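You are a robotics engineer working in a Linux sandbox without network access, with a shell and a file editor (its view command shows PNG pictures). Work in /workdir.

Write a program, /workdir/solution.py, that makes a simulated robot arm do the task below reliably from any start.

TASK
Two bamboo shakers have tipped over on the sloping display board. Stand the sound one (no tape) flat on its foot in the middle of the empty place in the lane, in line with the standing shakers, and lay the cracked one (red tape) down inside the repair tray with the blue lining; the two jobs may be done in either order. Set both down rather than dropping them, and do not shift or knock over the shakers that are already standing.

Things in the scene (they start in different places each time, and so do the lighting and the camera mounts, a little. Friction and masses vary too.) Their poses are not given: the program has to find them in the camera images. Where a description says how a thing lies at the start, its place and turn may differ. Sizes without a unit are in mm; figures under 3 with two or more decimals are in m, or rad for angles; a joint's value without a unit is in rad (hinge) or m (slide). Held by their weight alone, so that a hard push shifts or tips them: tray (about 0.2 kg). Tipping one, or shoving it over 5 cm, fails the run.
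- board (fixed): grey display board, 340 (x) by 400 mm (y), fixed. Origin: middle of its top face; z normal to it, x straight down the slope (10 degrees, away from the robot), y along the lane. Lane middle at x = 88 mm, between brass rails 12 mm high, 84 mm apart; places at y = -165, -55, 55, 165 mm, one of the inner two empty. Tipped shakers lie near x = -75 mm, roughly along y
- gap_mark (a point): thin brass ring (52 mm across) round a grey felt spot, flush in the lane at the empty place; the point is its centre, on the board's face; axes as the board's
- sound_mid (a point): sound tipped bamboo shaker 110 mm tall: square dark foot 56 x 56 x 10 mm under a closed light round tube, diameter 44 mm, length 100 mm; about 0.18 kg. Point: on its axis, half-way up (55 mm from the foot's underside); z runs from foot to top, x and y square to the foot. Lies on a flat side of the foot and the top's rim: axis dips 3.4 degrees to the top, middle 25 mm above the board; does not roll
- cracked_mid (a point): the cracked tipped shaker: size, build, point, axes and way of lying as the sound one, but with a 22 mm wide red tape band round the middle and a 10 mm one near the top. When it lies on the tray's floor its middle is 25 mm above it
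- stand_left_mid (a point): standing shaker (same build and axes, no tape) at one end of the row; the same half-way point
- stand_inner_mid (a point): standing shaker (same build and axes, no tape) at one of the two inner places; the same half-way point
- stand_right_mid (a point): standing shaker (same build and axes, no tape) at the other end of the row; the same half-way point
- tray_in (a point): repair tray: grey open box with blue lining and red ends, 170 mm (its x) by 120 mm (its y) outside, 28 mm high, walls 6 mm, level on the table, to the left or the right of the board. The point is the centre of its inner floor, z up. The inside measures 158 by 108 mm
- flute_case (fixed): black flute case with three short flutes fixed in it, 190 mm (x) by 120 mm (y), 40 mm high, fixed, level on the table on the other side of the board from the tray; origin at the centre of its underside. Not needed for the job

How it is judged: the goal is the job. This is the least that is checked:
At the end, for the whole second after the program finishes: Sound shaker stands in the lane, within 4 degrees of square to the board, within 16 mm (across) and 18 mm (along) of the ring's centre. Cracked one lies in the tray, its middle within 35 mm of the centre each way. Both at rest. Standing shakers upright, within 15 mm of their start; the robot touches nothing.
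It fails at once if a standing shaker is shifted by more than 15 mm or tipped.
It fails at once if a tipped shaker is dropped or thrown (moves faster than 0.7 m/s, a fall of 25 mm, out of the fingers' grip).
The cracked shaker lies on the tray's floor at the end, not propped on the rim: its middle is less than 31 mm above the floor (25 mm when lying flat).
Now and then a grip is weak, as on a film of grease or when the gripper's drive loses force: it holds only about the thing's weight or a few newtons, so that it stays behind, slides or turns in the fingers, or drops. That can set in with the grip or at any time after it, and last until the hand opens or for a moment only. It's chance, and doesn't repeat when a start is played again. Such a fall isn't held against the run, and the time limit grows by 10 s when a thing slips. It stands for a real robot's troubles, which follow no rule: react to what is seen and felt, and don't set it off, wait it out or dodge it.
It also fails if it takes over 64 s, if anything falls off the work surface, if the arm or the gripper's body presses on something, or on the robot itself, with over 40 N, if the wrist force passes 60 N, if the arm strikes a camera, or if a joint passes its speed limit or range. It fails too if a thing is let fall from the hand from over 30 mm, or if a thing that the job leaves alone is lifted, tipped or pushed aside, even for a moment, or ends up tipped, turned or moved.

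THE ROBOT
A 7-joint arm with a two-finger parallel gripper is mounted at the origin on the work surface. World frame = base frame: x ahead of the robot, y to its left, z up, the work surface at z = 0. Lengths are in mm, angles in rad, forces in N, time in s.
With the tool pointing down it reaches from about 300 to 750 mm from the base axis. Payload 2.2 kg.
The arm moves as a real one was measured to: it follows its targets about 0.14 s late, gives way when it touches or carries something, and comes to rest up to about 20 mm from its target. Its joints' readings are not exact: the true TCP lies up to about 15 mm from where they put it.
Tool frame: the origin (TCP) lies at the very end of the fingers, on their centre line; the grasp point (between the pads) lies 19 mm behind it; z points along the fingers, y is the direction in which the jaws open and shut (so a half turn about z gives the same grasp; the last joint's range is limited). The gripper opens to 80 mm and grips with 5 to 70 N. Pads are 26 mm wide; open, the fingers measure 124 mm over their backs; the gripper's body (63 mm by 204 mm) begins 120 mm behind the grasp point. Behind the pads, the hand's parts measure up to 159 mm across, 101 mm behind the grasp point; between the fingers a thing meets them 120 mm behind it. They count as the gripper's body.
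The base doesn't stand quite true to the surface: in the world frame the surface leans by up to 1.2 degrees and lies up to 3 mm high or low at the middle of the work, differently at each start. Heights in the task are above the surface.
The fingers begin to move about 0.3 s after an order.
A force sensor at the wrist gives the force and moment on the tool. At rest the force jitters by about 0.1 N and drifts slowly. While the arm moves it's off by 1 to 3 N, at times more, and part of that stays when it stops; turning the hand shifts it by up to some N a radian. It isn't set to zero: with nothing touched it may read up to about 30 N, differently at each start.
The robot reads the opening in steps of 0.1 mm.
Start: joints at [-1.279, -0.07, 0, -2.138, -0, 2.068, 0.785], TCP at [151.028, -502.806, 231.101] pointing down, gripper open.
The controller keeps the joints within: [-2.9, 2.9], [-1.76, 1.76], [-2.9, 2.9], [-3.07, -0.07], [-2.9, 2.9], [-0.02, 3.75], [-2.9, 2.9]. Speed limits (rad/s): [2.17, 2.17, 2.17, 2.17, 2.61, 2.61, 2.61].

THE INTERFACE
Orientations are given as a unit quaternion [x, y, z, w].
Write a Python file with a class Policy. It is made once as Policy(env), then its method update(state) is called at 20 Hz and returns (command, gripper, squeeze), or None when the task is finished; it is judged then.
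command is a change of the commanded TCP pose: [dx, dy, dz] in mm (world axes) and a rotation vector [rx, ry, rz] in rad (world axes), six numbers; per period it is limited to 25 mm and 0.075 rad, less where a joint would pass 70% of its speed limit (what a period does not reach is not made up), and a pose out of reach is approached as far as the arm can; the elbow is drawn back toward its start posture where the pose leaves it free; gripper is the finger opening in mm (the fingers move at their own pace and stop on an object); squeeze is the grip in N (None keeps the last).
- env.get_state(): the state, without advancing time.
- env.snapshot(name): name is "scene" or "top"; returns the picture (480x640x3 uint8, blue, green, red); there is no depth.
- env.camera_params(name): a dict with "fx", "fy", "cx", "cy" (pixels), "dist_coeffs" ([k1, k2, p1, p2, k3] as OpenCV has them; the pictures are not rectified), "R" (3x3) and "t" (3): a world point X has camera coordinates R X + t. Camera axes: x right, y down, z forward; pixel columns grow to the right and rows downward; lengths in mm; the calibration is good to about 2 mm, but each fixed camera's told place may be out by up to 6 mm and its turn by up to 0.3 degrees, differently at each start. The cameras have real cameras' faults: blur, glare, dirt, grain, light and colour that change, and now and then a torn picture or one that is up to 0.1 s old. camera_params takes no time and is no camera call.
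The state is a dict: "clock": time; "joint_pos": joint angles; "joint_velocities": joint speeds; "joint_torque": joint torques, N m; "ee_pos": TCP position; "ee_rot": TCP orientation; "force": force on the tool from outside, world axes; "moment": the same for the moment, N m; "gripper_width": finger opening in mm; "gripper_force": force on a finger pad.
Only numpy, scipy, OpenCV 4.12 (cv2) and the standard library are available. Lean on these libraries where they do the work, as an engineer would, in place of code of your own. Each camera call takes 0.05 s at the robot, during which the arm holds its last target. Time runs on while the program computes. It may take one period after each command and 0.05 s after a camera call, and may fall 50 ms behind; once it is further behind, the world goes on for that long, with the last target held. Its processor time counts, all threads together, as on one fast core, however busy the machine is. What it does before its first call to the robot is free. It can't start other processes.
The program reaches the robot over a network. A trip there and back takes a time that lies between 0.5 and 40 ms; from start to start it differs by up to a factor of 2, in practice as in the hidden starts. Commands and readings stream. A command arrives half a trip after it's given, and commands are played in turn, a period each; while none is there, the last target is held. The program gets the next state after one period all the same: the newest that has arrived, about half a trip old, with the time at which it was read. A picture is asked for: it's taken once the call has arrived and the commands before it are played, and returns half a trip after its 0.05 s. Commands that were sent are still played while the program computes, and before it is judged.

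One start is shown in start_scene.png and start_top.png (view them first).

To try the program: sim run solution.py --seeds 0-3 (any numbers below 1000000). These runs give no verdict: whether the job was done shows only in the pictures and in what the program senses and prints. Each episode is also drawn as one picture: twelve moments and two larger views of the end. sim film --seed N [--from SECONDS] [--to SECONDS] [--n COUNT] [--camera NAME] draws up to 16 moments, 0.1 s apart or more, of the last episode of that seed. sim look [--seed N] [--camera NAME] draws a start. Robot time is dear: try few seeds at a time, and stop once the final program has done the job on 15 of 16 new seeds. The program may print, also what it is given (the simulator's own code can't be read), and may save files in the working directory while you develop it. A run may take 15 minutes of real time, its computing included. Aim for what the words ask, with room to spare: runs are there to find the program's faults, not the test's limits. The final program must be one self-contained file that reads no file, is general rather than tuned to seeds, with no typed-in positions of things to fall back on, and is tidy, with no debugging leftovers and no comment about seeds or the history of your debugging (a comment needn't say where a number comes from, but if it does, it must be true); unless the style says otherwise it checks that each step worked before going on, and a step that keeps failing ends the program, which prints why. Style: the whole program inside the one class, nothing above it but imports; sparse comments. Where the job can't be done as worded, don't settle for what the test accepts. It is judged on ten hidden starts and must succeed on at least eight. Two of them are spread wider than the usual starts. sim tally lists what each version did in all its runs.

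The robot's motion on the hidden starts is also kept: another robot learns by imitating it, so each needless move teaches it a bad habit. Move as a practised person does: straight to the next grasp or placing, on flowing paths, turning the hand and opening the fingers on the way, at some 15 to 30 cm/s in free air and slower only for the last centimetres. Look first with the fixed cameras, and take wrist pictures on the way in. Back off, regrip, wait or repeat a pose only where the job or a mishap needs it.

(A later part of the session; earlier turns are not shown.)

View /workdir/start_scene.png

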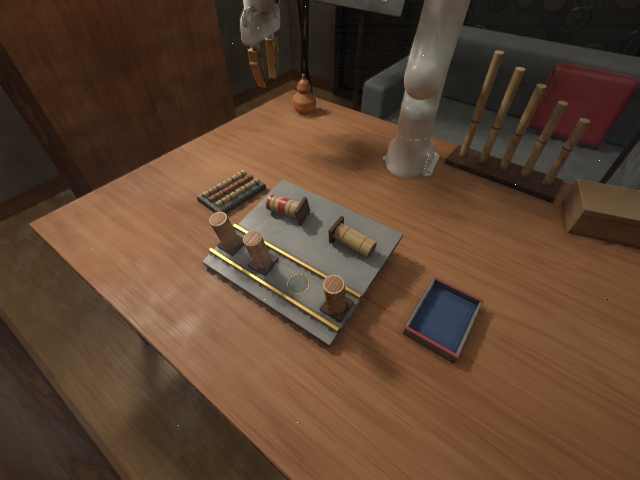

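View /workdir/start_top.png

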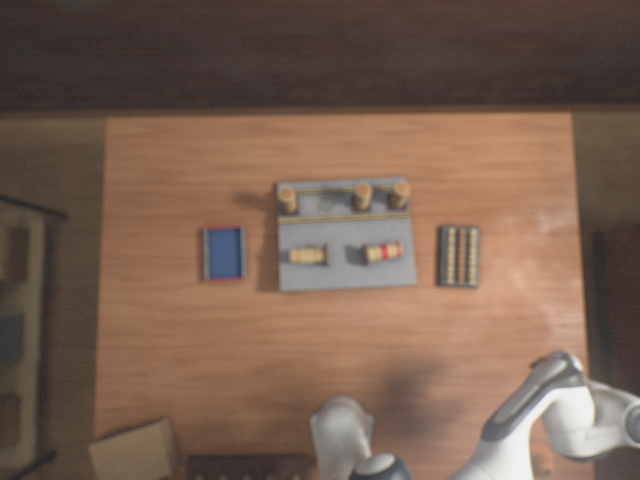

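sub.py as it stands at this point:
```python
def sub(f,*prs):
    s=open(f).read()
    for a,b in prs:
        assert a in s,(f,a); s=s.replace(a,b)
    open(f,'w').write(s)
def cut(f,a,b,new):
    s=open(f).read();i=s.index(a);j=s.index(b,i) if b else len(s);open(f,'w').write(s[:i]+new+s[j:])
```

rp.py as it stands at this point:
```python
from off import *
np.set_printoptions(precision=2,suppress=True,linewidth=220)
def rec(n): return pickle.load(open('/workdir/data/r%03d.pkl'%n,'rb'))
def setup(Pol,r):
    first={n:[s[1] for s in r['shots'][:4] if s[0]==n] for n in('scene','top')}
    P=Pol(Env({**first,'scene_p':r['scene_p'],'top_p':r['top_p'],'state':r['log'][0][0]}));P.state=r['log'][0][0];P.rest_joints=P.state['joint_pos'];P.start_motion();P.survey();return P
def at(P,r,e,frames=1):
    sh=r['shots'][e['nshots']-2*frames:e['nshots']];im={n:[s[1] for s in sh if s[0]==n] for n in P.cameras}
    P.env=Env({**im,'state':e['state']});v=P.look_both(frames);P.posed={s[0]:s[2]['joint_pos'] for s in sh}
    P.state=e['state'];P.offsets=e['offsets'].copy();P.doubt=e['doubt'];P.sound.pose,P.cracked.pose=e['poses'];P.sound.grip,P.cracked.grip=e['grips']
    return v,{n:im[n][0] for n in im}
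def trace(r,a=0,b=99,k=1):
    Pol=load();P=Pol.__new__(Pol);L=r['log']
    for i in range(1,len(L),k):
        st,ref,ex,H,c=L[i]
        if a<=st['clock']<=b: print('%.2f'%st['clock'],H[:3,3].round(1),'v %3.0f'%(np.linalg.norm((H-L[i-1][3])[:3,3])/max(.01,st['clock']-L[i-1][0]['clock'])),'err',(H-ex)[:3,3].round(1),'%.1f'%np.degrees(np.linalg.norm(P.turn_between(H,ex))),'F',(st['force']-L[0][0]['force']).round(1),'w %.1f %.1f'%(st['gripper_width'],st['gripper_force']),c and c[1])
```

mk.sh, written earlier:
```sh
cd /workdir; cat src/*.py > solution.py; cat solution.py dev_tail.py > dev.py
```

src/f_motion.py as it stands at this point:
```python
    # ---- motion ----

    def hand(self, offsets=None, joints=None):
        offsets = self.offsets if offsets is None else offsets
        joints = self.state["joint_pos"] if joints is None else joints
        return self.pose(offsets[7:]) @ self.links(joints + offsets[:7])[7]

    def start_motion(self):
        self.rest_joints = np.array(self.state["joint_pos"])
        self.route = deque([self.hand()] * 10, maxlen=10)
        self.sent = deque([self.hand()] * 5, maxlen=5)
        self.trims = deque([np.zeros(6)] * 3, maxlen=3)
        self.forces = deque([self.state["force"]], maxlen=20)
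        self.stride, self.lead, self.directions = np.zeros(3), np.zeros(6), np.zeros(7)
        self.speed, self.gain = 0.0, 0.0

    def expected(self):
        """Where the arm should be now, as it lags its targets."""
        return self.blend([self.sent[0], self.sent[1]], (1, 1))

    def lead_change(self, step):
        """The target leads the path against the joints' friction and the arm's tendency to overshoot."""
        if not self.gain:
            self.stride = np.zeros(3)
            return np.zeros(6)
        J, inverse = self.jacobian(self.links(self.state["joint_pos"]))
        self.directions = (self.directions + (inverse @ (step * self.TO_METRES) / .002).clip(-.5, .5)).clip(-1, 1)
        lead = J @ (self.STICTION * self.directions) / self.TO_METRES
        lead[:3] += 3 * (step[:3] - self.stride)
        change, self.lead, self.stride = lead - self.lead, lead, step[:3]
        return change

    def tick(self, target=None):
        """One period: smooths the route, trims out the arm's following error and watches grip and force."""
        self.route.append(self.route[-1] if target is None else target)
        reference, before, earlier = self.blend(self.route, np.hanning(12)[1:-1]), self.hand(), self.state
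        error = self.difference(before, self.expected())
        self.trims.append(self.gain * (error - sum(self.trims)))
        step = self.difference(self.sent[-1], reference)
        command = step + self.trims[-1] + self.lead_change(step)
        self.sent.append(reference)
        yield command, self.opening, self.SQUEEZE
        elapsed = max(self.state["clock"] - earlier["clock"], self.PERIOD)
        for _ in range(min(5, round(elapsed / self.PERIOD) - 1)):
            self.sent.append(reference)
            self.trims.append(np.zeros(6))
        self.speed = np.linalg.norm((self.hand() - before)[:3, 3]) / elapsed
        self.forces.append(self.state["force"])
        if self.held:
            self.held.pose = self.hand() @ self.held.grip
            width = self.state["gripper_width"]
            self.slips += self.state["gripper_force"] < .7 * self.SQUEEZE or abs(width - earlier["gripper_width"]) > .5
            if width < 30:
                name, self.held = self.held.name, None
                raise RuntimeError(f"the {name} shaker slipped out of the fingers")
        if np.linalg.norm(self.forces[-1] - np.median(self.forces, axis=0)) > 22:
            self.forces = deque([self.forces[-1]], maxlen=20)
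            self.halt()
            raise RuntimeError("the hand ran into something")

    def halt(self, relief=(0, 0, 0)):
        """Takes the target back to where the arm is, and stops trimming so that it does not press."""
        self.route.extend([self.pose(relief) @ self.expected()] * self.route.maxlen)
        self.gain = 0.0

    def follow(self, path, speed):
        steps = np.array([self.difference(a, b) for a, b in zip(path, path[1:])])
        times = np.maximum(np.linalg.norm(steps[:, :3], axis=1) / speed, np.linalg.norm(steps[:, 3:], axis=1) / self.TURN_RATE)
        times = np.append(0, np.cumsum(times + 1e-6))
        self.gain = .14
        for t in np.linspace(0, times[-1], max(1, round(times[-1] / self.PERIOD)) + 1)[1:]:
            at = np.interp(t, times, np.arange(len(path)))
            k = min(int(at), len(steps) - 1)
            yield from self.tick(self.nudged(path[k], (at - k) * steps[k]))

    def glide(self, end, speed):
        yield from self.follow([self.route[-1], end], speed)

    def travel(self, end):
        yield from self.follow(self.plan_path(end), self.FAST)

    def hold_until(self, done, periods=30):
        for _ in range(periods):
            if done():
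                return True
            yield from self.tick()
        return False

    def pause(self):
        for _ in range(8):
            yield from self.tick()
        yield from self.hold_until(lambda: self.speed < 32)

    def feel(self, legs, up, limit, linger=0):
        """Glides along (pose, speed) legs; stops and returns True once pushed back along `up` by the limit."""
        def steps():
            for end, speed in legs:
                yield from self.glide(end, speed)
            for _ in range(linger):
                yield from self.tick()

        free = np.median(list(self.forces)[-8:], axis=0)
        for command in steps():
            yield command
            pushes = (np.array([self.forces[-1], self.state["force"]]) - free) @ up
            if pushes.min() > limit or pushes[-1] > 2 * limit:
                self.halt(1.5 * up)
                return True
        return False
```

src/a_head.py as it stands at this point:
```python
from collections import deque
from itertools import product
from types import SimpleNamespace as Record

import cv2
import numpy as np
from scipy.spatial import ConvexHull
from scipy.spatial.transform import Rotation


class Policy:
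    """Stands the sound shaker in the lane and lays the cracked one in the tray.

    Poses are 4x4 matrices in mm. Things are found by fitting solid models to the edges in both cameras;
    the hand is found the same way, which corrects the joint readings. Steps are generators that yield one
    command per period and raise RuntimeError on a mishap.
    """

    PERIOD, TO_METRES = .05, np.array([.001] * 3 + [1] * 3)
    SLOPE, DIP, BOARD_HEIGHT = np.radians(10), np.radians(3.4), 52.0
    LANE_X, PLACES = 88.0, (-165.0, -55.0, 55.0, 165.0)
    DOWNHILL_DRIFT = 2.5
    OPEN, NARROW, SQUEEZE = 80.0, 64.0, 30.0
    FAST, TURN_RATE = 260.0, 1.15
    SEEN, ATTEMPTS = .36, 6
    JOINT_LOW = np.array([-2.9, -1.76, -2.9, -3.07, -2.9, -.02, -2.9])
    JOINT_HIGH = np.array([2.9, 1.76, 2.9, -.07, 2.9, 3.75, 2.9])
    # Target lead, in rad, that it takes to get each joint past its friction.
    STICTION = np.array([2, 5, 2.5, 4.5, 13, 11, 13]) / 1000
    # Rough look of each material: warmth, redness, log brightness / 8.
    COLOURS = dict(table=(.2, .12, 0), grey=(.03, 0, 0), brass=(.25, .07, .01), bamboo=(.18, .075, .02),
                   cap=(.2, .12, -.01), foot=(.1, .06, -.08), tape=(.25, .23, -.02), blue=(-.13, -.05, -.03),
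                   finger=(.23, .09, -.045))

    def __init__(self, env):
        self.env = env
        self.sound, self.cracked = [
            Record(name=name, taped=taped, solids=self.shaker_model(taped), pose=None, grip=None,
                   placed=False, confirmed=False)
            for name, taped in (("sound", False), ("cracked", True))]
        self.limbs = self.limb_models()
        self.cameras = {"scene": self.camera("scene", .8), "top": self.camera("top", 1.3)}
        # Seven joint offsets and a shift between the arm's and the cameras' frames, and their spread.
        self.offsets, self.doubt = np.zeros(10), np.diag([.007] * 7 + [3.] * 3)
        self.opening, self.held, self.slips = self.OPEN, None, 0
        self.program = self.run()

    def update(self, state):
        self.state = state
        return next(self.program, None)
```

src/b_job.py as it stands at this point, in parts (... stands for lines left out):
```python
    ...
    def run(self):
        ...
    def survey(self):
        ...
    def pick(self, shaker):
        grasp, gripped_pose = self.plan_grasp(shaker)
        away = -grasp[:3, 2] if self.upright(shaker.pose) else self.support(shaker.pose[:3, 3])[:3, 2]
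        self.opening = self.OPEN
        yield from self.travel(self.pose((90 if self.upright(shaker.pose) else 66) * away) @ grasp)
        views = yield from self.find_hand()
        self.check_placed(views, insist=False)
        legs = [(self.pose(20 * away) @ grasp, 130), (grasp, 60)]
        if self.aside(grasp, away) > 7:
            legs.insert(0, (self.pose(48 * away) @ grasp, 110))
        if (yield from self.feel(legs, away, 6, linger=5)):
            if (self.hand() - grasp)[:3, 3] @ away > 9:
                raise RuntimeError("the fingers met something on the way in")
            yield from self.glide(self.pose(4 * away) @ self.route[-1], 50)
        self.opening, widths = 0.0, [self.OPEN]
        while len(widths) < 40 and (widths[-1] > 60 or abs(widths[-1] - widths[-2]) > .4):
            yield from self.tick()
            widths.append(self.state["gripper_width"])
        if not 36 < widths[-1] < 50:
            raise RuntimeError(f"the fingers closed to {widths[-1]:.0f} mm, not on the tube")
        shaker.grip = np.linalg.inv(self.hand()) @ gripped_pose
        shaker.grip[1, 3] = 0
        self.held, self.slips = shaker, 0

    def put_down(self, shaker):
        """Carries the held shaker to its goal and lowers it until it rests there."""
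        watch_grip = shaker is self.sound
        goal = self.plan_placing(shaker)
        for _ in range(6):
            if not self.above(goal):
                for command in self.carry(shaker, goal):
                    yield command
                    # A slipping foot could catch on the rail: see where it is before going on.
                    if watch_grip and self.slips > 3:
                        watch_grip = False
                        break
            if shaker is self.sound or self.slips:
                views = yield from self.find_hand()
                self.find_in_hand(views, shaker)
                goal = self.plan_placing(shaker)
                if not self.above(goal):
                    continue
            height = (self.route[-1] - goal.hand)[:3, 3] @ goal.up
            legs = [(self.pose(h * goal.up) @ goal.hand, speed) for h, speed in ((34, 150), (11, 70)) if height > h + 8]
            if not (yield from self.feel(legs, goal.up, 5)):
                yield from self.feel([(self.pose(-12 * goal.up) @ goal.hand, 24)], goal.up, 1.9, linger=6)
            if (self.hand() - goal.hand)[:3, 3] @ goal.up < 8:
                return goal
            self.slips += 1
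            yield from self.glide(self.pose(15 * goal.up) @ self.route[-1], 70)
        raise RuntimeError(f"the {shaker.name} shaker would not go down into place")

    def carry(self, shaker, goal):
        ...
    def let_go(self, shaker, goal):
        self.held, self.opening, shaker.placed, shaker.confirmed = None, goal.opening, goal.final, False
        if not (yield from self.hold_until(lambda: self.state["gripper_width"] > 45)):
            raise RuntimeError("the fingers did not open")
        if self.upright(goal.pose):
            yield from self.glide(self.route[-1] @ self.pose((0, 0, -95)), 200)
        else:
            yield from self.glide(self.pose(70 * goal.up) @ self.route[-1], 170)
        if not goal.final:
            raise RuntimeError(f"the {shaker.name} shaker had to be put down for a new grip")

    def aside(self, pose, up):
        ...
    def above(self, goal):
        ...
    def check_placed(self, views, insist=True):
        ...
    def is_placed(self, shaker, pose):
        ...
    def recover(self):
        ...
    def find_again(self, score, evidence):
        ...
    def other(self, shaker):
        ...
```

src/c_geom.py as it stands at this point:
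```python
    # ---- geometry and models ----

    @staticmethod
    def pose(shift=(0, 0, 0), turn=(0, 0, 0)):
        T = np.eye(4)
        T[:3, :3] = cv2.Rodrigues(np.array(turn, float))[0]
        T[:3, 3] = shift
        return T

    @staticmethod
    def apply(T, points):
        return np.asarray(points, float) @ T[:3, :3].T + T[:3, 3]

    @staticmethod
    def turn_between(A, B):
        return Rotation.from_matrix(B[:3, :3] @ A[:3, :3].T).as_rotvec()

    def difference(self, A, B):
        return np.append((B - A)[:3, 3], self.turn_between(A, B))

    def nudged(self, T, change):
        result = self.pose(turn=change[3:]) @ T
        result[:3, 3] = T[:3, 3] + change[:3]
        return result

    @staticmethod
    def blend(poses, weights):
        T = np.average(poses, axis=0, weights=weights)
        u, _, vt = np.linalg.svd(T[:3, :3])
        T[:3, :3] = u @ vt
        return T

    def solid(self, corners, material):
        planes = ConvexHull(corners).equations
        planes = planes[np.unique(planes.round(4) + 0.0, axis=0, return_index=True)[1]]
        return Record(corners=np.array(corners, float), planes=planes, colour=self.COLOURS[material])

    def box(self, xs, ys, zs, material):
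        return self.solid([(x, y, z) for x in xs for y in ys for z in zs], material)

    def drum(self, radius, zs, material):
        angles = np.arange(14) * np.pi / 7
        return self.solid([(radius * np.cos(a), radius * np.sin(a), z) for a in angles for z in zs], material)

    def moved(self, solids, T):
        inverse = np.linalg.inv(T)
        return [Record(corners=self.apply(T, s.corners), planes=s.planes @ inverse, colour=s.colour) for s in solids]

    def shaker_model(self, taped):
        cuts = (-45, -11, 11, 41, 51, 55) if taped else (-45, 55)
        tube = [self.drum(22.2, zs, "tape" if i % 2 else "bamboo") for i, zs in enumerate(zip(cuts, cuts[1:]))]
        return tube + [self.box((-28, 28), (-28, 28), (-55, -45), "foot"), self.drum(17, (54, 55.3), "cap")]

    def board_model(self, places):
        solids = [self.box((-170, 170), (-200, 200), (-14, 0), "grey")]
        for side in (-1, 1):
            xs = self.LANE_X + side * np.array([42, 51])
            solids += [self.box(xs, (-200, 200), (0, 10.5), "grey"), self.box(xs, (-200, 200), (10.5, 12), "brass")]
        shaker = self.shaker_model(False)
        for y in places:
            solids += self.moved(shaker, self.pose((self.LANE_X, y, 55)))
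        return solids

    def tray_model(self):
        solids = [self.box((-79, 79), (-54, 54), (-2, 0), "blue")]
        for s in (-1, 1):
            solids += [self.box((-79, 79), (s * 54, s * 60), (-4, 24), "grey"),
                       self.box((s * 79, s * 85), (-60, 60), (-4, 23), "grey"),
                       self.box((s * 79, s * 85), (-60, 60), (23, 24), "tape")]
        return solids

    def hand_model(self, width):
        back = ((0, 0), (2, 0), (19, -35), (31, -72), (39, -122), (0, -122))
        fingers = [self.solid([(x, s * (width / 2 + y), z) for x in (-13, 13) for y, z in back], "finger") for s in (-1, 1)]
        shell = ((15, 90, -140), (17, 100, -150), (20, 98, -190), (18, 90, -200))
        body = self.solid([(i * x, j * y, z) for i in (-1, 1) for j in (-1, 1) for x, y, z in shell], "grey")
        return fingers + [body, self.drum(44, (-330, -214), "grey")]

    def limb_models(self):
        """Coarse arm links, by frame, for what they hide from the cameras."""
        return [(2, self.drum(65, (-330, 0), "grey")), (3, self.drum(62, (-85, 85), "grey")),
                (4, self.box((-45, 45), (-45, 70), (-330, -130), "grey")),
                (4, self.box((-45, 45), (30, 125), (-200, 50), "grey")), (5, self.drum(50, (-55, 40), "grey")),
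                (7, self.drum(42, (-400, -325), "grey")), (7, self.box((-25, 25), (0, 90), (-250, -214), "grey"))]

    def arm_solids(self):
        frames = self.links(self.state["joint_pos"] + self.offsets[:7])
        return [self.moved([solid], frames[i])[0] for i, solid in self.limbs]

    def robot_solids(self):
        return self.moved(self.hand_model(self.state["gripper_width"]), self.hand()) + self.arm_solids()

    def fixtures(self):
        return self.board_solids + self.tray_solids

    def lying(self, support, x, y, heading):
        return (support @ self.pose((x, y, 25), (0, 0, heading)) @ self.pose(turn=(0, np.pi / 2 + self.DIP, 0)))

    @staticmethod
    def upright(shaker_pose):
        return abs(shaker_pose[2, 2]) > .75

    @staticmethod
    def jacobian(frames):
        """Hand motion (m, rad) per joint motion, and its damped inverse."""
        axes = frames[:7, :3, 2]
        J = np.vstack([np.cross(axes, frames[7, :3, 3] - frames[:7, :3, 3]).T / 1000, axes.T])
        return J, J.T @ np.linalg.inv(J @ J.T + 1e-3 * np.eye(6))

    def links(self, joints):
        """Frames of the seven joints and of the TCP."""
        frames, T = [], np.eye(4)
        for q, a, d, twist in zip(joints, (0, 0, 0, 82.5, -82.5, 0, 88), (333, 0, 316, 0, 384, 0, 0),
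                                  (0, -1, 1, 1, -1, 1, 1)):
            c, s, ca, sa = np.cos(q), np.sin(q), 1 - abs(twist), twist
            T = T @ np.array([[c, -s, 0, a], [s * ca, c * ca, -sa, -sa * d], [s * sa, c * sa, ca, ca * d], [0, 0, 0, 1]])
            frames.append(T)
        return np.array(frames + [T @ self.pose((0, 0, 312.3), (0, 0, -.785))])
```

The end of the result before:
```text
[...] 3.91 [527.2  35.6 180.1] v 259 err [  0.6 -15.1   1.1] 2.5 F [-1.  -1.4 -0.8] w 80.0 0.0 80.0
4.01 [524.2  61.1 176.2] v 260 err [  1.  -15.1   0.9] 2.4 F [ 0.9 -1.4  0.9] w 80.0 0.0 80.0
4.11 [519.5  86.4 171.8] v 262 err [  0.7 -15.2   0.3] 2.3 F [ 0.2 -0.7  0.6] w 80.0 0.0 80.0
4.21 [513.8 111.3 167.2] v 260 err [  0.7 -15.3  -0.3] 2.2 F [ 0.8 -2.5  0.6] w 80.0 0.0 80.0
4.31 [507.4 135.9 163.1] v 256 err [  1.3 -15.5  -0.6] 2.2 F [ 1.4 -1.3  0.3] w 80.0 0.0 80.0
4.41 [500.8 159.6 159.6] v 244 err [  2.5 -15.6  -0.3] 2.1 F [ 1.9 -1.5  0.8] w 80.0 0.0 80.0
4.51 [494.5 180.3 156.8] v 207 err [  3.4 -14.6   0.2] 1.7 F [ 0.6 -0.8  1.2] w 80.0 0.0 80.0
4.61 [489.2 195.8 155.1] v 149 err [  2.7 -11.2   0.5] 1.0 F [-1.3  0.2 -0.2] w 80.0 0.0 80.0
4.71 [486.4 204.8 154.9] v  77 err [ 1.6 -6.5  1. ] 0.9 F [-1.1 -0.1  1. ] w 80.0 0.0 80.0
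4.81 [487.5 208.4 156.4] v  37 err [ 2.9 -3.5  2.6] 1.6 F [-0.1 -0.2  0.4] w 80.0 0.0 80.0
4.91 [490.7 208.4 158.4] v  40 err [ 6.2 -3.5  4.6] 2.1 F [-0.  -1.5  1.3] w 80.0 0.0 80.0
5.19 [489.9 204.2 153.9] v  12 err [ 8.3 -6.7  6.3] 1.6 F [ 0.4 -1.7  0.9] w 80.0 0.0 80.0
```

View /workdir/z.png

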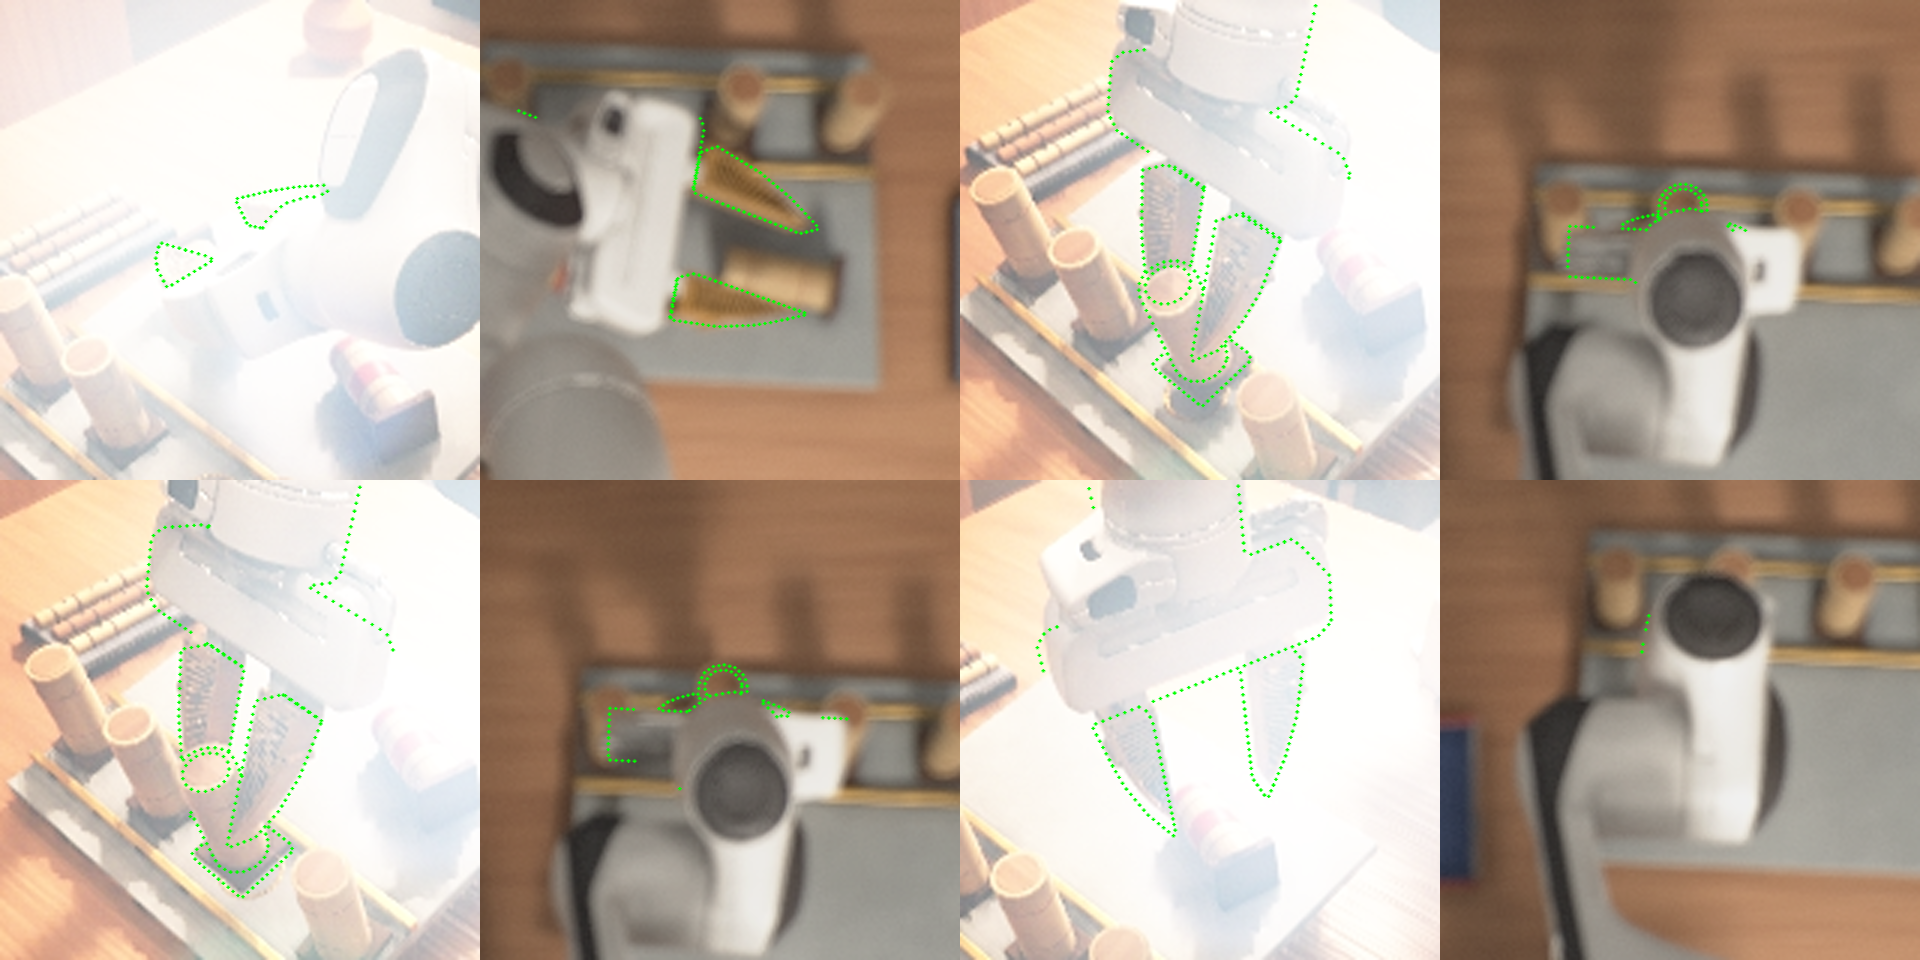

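```bash
cd /workdir; python3 - <<'E'
from sub import *
f='src/f_motion.py'
cut(f,"    def feel(",None,'''    def feel(self, legs, end, up, light, linger):
        """Glides along (pose, speed) legs toward `end`; stops and returns True when pushed back along `up`.

        Close to the end a push of `light` newtons is enough; further off it takes a firm one.
        """
        def steps():
            for pose, speed in legs:
                yield from self.glide(pose, speed)
            for _ in range(linger):
                yield from self.tick()

        free = None
        for command in steps():
            yield command
            close = self.height(end, up) < self.NEAR
            if free is None or not close:
                free = np.median(list(self.forces)[-9:-2] or self.forces, axis=0)
            pushes = (np.array([self.forces[-1], self.state["force"]]) - free) @ up
            limit = light if close else 5
            if pushes.min() > limit or pushes[-1] > 2 * limit:
                yield from self.halt(up)
                return True
        return False

    def height(self, pose, up):
        return (self.hand() - pose)[:3, 3] @ up
''')
sub(f,("            self.halt()\n","            yield from self.halt()\n"),("        self.gain = 0.0\n\n    def follow","        self.gain = 0.0\n        yield from self.tick()\n\n    def follow"),
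("        lead[:3] += 3 * (step[:3] - self.stride)\n","        lead[:3] += 3 * (step[:3] - self.stride).clip(-3, 3)\n"))
sub('src/a_head.py',("    DOWNHILL_DRIFT = 2.5\n","    DOWNHILL_DRIFT, NEAR = 2.0, 9.0\n"))
f='src/b_job.py'
sub(f,("self.feel(legs, away, 6, linger=5)","self.feel(legs, grasp, away, light=5, linger=5)"),("(self.hand() - grasp)[:3, 3] @ away > 9","self.height(grasp, away) > self.NEAR"))
cut(f,"            height = (self.route","            self.slips += 1",'''            legs = [(self.pose(h * goal.up) @ goal.hand, speed) for h, speed in ((34, 150), (11, 70), (-12, 24))
                    if h < 0 or self.height(goal.hand, goal.up) > h + 6]
            yield from self.feel(legs, goal.hand, goal.up, light=1.9, linger=6)
            if self.height(goal.hand, goal.up) < self.NEAR:
                return goal
''')
sub(f,("        self.held, self.opening, shaker.placed, shaker.confirmed = None, goal.opening, goal.final, False\n","        self.held, self.opening = None, goal.opening\n        shaker.placed, shaker.confirmed = goal.final, False\n"))
E
cat > hm.py <<'E'
from rp import *
from multiprocessing import Pool
Pol=load();D=[]
for n in list(range(14))+[15]:
    r=rec(n);P=setup(Pol,r)
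    for k,e in enumerate([e for e in r['events'] if e['kind']=='hand'][:3]):
        v,im=at(P,r,e);oth=P.fixtures()+P.arm_solids()+sum([P.moved(s.solids,s.pose) for s in (P.sound,P.cracked)],[])
        D.append((P,v,oth,e['offsets'],dict(P.posed),e['state']['gripper_width'],k))
p0=dict(t0=2,t1=19,t2=31,t3=39,zb=-122,fx=13,yi=0,b0=-140,bx0=15,bx1=17,bx2=20,by0=90,by1=100,by2=98,b3=-200,r=44,z0=-214,yo=0)
def model(P,p,w):
    back=((p['yi'],0),(p['yi']+p['t0'],0),(p['t1'],-35),(p['t2'],-72),(p['t3'],p['zb']),(p['yi'],p['zb']))
    F=[P.solid([(x,s*(w/2+y),z) for x in(-p['fx'],p['fx']) for y,z in back],'finger') for s in(-1,1)]
    sh=((p['bx0'],p['by0'],p['b0']),(p['bx1'],p['by1'],p['b0']-10),(p['bx2'],p['by2'],p['b3']+10),(p['bx2']-2,90,p['b3']))
    return F+[P.solid([(i*x,j*y+p['yo'],z) for i in(-1,1) for j in(-1,1) for x,y,z in sh],'grey'),P.drum(p['r'],(-330,p['z0']),'grey')]
def ev(p):
    S=[];O=[]
    for P,v,oth,o,posed,w,k in D:
        f=P.fit(v,model(P,p,w),oth,lambda q,n:P.hand(o+q,posed[n]),np.diag([.004]*7+[3]*3),rounds=(2,));S.append(f.score);O.append((P.hand(o+f.p,posed['top'])-P.hand(0*o,posed['top']))[:3,3])
    return np.mean(S),np.array(O).reshape(-1,3,3).mean(0)
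if __name__=='__main__':
  with Pool(4) as pool:
    print(ev(p0))
    for it in range(2):
      for k in p0:
        if k=='fx':continue
        c=[{**p0,k:p0[k]+d} for d in((-4,-2,2,4) if it==0 else (-2,-1,1,2)) if not(k=='t0' and p0[k]+d<=0)];R=pool.map(ev,c+[p0]);b=int(np.argmax([r[0] for r in R]))
        if R[b][0]>R[-1][0]+.001:p0=(c+[p0])[b]
      print(p0,*ev(p0),flush=True)
E
OMP_NUM_THREADS=1 python3 hm.py
```

```text
(np.float64(0.5715529362425749), array([[-3.99,  2.62, -3.23],
       [-4.44,  8.4 , -1.95],
       [-6.54,  4.85, -2.96]]))
{'t0': 4, 't1': 19, 't2': 31, 't3': 39, 'zb': -118, 'fx': 13, 'yi': 0, 'b0': -136, 'bx0': 19, 'bx1': 17, 'bx2': 20, 'by0': 90, 'by1': 100, 'by2': 98, 'b3': -204, 'r': 44, 'z0': -210, 'yo': 0} 0.6001572733622383 [[-4.    6.89 -2.26]
 [-5.92  8.07 -0.1 ]
 [-5.64  3.64  0.76]]
{'t0': 4, 't1': 19, 't2': 31, 't3': 39, 'zb': -118, 'fx': 13, 'yi': 0, 'b0': -136, 'bx0': 19, 'bx1': 17, 'bx2': 20, 'by0': 90, 'by1': 100, 'by2': 96, 'b3': -206, 'r': 44, 'z0': -210, 'yo': 0} 0.6042856997456225 [[-3.96  6.91 -2.23]
 [-5.71  8.27  0.4 ]
 [-5.61  3.67  0.72]]
```

```bash
cd /workdir; python3 - <<'E'
from sub import *
sub('src/c_geom.py',("back = ((0, 0), (2, 0), (19, -35), (31, -72), (39, -122), (0, -122))","back = ((0, -2), (4, -2), (19, -38), (31, -75), (39, -121), (0, -121))"),("((15, 90, -140), (17, 100, -150), (20, 98, -190), (18, 90, -200))","((19, 90, -139), (18, 100, -149), (20, 96, -198), (18, 90, -208))"))
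E
cat > inj_tail.py <<'E'

_Dev = Policy
class Policy(_Dev):
    t0=None; n=0
    def update(s,st):
        c=super().update(st)
        if c is None: return c
        if s.held and s.held.name==WHO and s.t0 is None: s.t0=st['clock']
        if s.t0 is not None and st['clock']>=s.t0+WHEN and s.n<TICKS:
            if s.n==0: s.say('INJECT',(np.linalg.inv(s.board)@s.hand())[:3,3].round())
            s.n+=1; return c[0],WIDE,c[2]
        return c
E
cat > inj.sh <<'E'
cd /workdir; f=inj_$1_$2.py; (cat dev.py; echo "WHO='$1';WHEN=$2;TICKS=${4:-8};WIDE=${5:-62.}"; cat inj_tail.py) > $f; sim run $f --seeds $3 | grep -v -e printed -e gripped | cut -c1-170; rm $f
E
sh mk.sh; sh inj.sh sound 0.05 300; sh inj.sh sound 1.3 301; sh inj.sh cracked 1.0 302
```

```text
seed 300: ran (27.98 s, 0.97 s of it while the program computed)
  peaks (forces smoothed over 0.04 s; joint_speed as a share of its limit): {'wrist_N': 5.24, 'joint_speed': 0.59}
    0.00 grasp sound axis [ 0.5   0.   -0.87] at [  1.   0. -13.] skew 0.00 t 0.06
    4.34 hand [-5.2  3.3 -2.5] step [-5.2  3.3 -2.5] 0.56 err [ 0.4 -3.5  2.2]
    6.36 INJECT [-75.  94.  19.]
    Mishap at 7.5 s: the sound shaker slipped out of the fingers.
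    9.31 refit sound [-165.8   48.2   80.8] [-0.04  0.99  0.16] yaw 35 0.55 ev 92
    9.31 refit cracked [ 86.  245.2  87.3] [ 0.01 -0.99 -0.12] yaw -40 0.77 ev 213
    9.31 found sound [-66.9 103.4  23.9] [-0.04  1.   -0.04] 0.73 ev 111
    9.31 grasp sound axis [ 0.5   0.   -0.87] at [  1.   0. -13.] skew 0.00 t 0.06
    10.96 hand [-5.4  2.3 -2.5] step [-0.2 -0.7  0.3] 0.56 err [-5.1  1.8 -0.9]
    15.52 hand [-6.4  4.3 -2.2] step [-0.9  0.3  1.4] 0.62 err [-11.1  -2.4  -2.1]
    15.52 inhand [-1.1 -0.3  0.7] [-0.3 -0.9  0.3] slips 0 score 0.64 t 0.01
    17.13 down [ 0.6  1.  -1.1] h -1.0 [ 0.4 -0.3 -0. ] touch True
    18.03 grasp cracked axis [1. 0. 0.] at [  2.   0. -17.] skew 0.00 t 0.06
    19.98 hand [-4.4  2.4 -1.9] step [ 1.3 -1.2 -0.3] 0.62 err [ 1.7 -2.4 -4.8]
    19.98 refit sound [ 0.   2.5 54.8] [ 0.   -0.01  1.  ] yaw 2 0.65 ev 132
    24.95 down [0.5 0.2 2.3] h 2.3 [-0.   0.   0.2] touch True
    26.45 refit sound [-0.   2.5 55. ] [ 0.   -0.01  1.  ] yaw 2 0.66 ev 131
    26.45 refit cracked [ 4.1  1.  25.5] [ 1.    0.03 -0.08] yaw -0 0.64 ev 114
    Done: the sound shaker stands in the lane and the cracked one lies in the tray.
    saved 19
seed 300 drawn, picture: /workdir/pics/film_42_300.png
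1 run
seed 301: ran (32.37 s, 1.02 s of it while the program computed)
  peaks (forces smoothed over 0.04 s; joint_speed as a share of its limit): {'wrist_N': 7.91, 'joint_speed': 0.73}
    0.00 grasp sound axis [ 0.5   0.   -0.87] at [  1.   0. -13.] skew 0.00 t 0.06
    4.28 hand [-1.   0.8 -3.8] step [-1.   0.8 -3.8] 0.57 err [-6.8 -0.1  1.5]
    7.48 INJECT [-51. -69.  87.]
    Mishap at 8.6 s: the sound shaker slipped out of the fingers.
    10.48 refit sound [-48.3 -43.7 104.1] [0.14 0.26 0.96] yaw 12 0.16 ev 101
    10.48 refit cracked [  -5.1 -281.3   84.9] [ 0.2  -0.98 -0.07] yaw -10 0.70 ev 109
    10.48 found sound [79.7 -9.1 32.6] [ 0.77  0.64 -0.1 ] 0.61 ev 84
    10.48 grasp sound axis [ 0.76 -0.   -0.64] at [-15.   0.   0.] skew 0.00 t 0.05
    13.06 hand [-1.4 -2.3 -4.8] step [-1.1 -1.6 -0.9] 0.64 err [-6.3 -8.7 14.6]
    17.82 hand [-3.9  7.7 -1.6] step [-2.3  9.7  2. ] 0.49 err [7.  6.5 0.4]
    17.82 inhand [-0.3  0.3  5.9] [-3.9 -2.6  3.2] slips 0 score 0.56 t 0.02
    19.74 hand [-5.1  3.8  0.1] step [ 0.4 -2.6  3.2] 0.61 err [-26.1   1.6   9.9]
    19.74 inhand [-1.3 -1.4  2.4] [-3.2 -0.2  2. ] slips 0 score 0.59 t 0.02
    21.25 down [4.8 0.3 2.1] h 2.9 [ 0.  -0.4 -0. ] touch True
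    22.20 grasp cracked axis [-1.  0.  0.] at [ -2.   0. -16.] skew 0.00 t 0.07
    24.45 hand [-3.2  2.4  1.6] step [ 0.8 -0.4  0.7] 0.32 err [ 2.7  0.9 -8.1]
    24.45 refit sound [ 5.  -1.3 56.8] [-0.  0.  1.] yaw -7 0.63 ev 92
    29.32 down [1.2 0.5 3.1] h 3.1 [-0.1 -0.  -0.2] touch True
    30.82 refit sound [ 5.6 -1.4 56.7] [-0.  0.  1.] yaw -9 0.68 ev 133
    30.82 refit cracked [ 3.3 -0.7 29.4] [ 1.    0.   -0.05] yaw -7 0.72 ev 156
    Done: the sound shaker stands in the lane and the cracked one lies in the tray.
    saved 20
seed 301 drawn, picture: /workdir/pics/film_43_301.png
1 run
seed 302: ran (51.53 s, 6.13 s of it while the program computed)
  peaks (forces smoothed over 0.04 s; joint_speed as a share of its limit): {'wrist_N': 16.85, 'joint_speed': 0.71}
    0.00 grasp sound axis [ 0.5   0.   -0.87] at [  1.   0. -13.] skew 0.00 t 0.08
    4.25 hand [-2.9  3.1 -7.8] step [-2.9  3.1 -7.8] 0.60 err [-2.4 -4.5  3.1]
    8.81 hand [-3.2  7.1 -4.1] step [-2.7  4.9 -0.3] 0.53 err [-10.3  -4.5  -0.8]
    8.81 inhand [-1.7  0.5  1.9] [-0.2  0.2  0.4] slips 0 score 0.56 t 0.02
    10.07 down [-2.6  0.   1. ] h 0.5 [ 0.1 -0.1  0. ] touch True
    10.97 grasp cracked axis [1. 0. 0.] at [  2.  -0. -16.] skew 0.00 t 0.08
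    13.12 hand [-2.   1.5 -0.7] step [-0.1 -4.   4.2] 0.44 err [ 2.4 -1.5 -0.7]
    13.12 refit sound [-2.2 -0.7 55.7] [0.   0.01 1.  ] yaw 1 0.54 ev 134
    16.14 INJECT [-42.  13.  51.]
    Mishap at 17.2 s: the cracked shaker slipped out of the fingers.
    19.14 refit sound [-2.4 -0.5 55.6] [0.01 0.01 1.  ] yaw 2 0.58 ev 135
    19.14 refit cracked [  9.1 -43.5  98.7] [ 0.8 -0.6 -0.1] yaw -30 0.17 ev 146
    19.14 found sound [85.6 54.4 55.2] [0. 0. 1.] 0.58 ev 136
    19.14 found cracked [-21.1 266.8 -29.9] [0.51 0.86 0.04] 0.28 ev 158
    21.96 refit sound [-3.  -0.5 55.2] [ 0.01 -0.    1.  ] yaw 1 0.48 ev 70
    21.96 refit cracked [  5.9 -42.7 103.3] [ 1.   -0.04 -0.04] yaw 1 0.11 ev 186
    21.96 found sound [85.9 55.8 56.1] [ 0.01 -0.    1.  ] 0.47 ev 69
    21.96 found cracked [-26.2 247.1  -2.6] [-0.16  0.    0.99] 0.21 ev 97
    Mishap at 22.0 s: a shaker cannot be found.
    23.46 refit sound [-3.1 -0.5 55.1] [ 0.01 -0.    1.  ] yaw 1 0.48 ev 69
    23.46 refit cracked [  6.4 -43.3 103.6] [ 1.   -0.03 -0.05] yaw 2 0.10 ev 185
    23.46 found sound [86.  55.7 56. ] [ 0.01 -0.    1.  ] 0.47 ev 69
    25.93 refit sound [-2.4 -0.6 55.5] [0.01 0.   1.  ] yaw 1 0.55 ev 134
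    25.93 refit cracked [ 10.3 -42.8  98.6] [ 1.   -0.01 -0.04] yaw 21 0.08 ev 210
    25.93 found sound [85.8 54.4 55.4] [0. 0. 1.] 0.56 ev 134
    25.93 found cracked [-18.3 264.1 -31.2] [-0.51 -0.85 -0.13] 0.25 ev 169
    Mishap at 25.9 s: a shaker cannot be found.
    27.42 refit sound [-2.2 -0.5 55.7] [0. 0. 1.] yaw 2 0.56 ev 134
    27.42 refit cracked [  9.1 -43.2  98.7] [ 1.   -0.   -0.09] yaw -4 0.08 ev 211
    27.42 found sound [85.9 54.5 55.5] [0. 0. 1.] 0.56 ev 134
    27.42 found cracked [-19.5 267.2 -29.3] [0.61 0.79 0.09] 0.25 ev 196
    30.12 refit sound [-2.  -0.4 55.9] [0.   0.01 1.  ] yaw 2 0.60 ev 134
    30.12 refit cracked [  9.2 -43.2  98.3] [ 1.   0.  -0.1] yaw -3 0.08 ev 210
    30.12 found cracked [ -8.1 250.8 -29.8] [0.93 0.35 0.12] 0.53 ev 172
    Mishap at 30.1 s: there is no room to grasp the cracked shaker.
    31.22 refit sound [-2.  -0.4 55.9] [0.   0.01 1.  ] yaw 2 0.60 ev 134
    31.22 refit cracked [ 26.2 -97.2  18.8] [ 0.99  0.17 -0.04] yaw -19 0.53 ev 172
    31.22 found cracked [-19.8 267.4 -28.9] [0.59 0.8  0.07] 0.25 ev 196
    33.56 refit sound [-2.7 -0.4 55.6] [0.01 0.01 1.  ] yaw 2 0.56 ev 133
    33.56 refit cracked [ 25.9 -97.2  18. ] [ 0.98  0.17 -0.02] yaw 42 0.54 ev 172
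    33.56 found sound [85.3 54.3 55.1] [0.01 0.   1.  ] 0.56 ev 134
    33.56 found cracked [-21.6 267.3 -30.7] [0.43 0.9  0.02] 0.24 ev 195
    33.56 grasp cracked axis [-0.83 -0.    0.56] at [ 17.  -0. -24.] skew 0.00 t 0.04
    39.88 hand [-3.9  1.4 -3.4] step [ 1.8 -0.4 -3.1] 0.55 err [ 1.5 -9.3 -4.7]
    Mishap at 40.9 s: the fingers met something on the way in.
    42.09 refit sound [-2.2 -0.4 55.2] [0. 0. 1.] yaw 1 0.62 ev 134
    42.09 refit cracked [ 28.3 -95.8  18.4] [ 0.98  0.2  -0.01] yaw 39 0.53 ev 137
    42.09 found cracked [ -8.5 249.9 -32.5] [0.92 0.37 0.14] 0.52 ev 131
    44.77 refit sound [-2.2 -0.6 55.5] [0.01 0.   1.  ] yaw 2 0.53 ev 130
    44.77 refit cracked [ 28.7 -95.4  19.3] [ 0.98  0.18 -0.01] yaw 18 0.58 ev 160
    44.77 found cracked [86.2 54.7 55.5] [0. 0. 1.] 0.38 ev 205
    44.77 found sound [85.9 54.5 55.4] [0. 0. 1.] 0.53 ev 130
    44.77 grasp cracked axis [ 0.5   0.   -0.87] at [-10.  -0.   6.] skew 0.00 t 0.05
    49.48 hand [-1.   1.2 -7.9] step [ 1.5 -1.  -4.8] 0.63 err [-55.5 -21.1  11.2]
    Mishap at 50.2 s: the fingers met something on the way in.
    Stopped: too many mishaps.
    saved 21
seed 302 drawn, picture: /workdir/pics/film_44_302.png
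1 run
```

View /workdir/pics/film_44_302.png

View /workdir/pics/film_43_301.png

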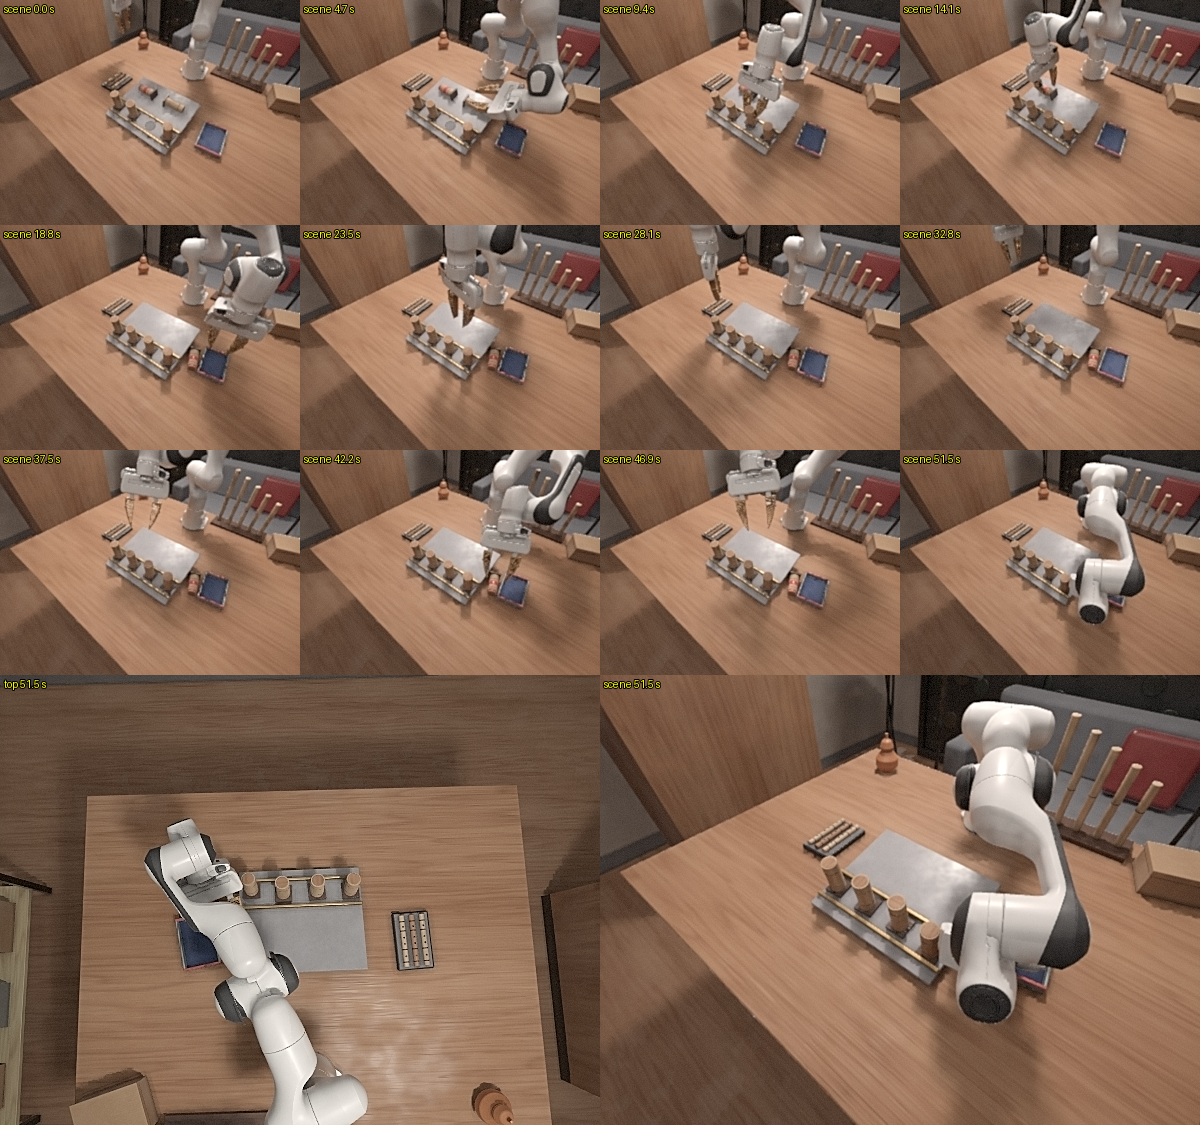

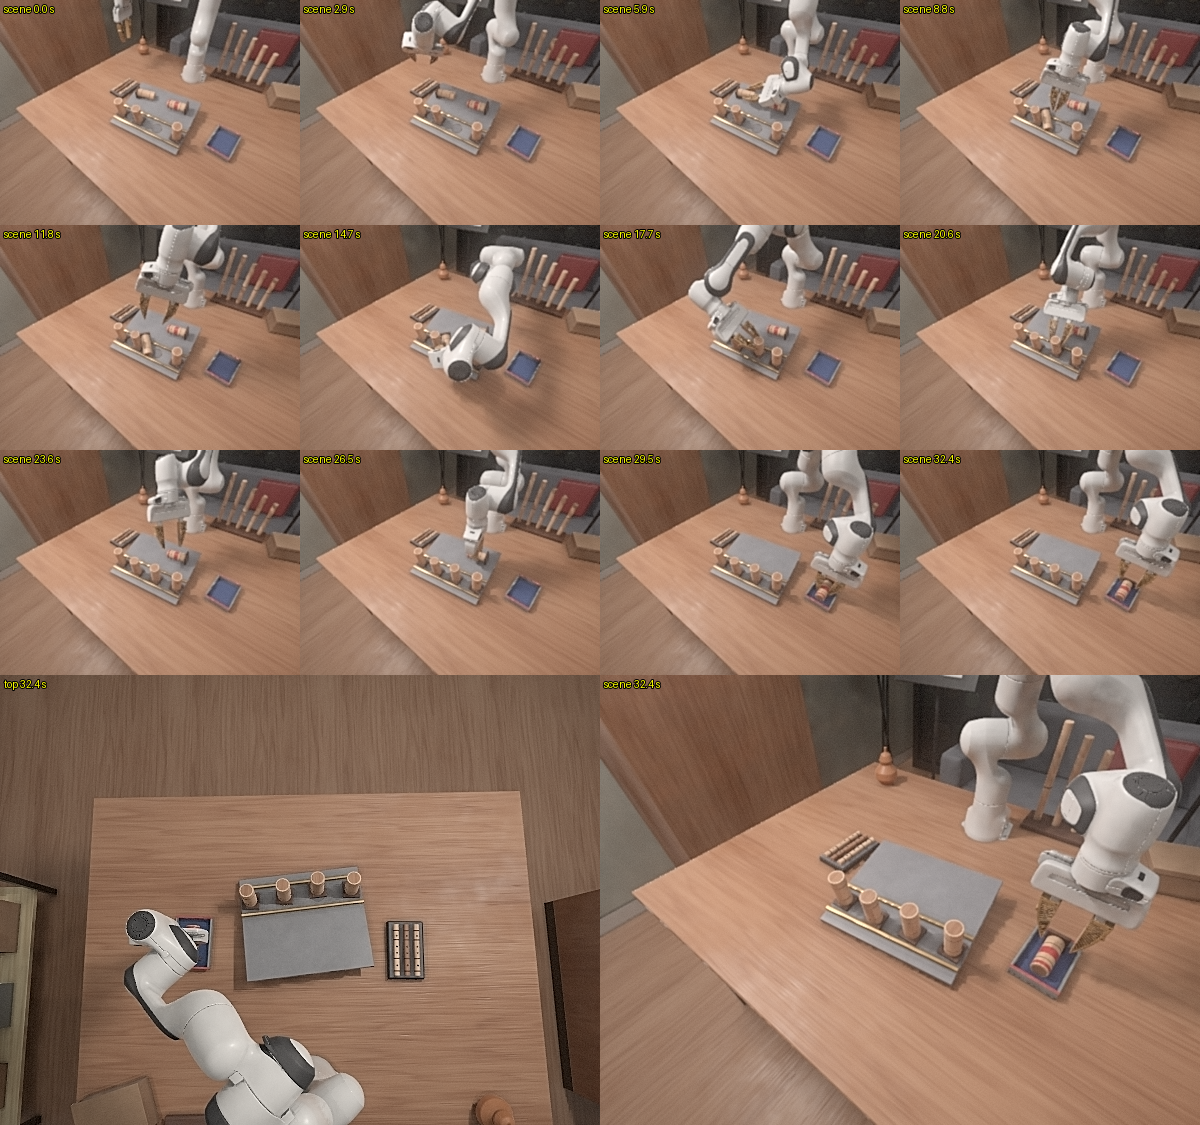

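```bash
cd /workdir; cat > f1.py <<'E'
from rp import *
Pol=load();r=rec(21);P=setup(Pol,r);T=[]
ev=[e for e in r['events'] if e['kind']=='found' and e['which']=='cracked']
for e in ev[:3]:
    v,im=at(P,r,e,2)
    for c in P.cameras:
        pt=P.apply(P.board,[-8,250,-30]);ch=v[c]-P.empty[c];ch-=np.median(ch[120:360:8,160:480:8],axis=(0,1))
        T+=[draw(P,c,im[c],[],centre=pt,half=(50,40),sc=4),draw(P,c,(128+ch*600).clip(0,255).astype(np.uint8),[],centre=pt,half=(50,40),sc=4)]
cv2.imwrite('z.png',tile(T,4))
E
python3 f1.py
```

View /workdir/z.png

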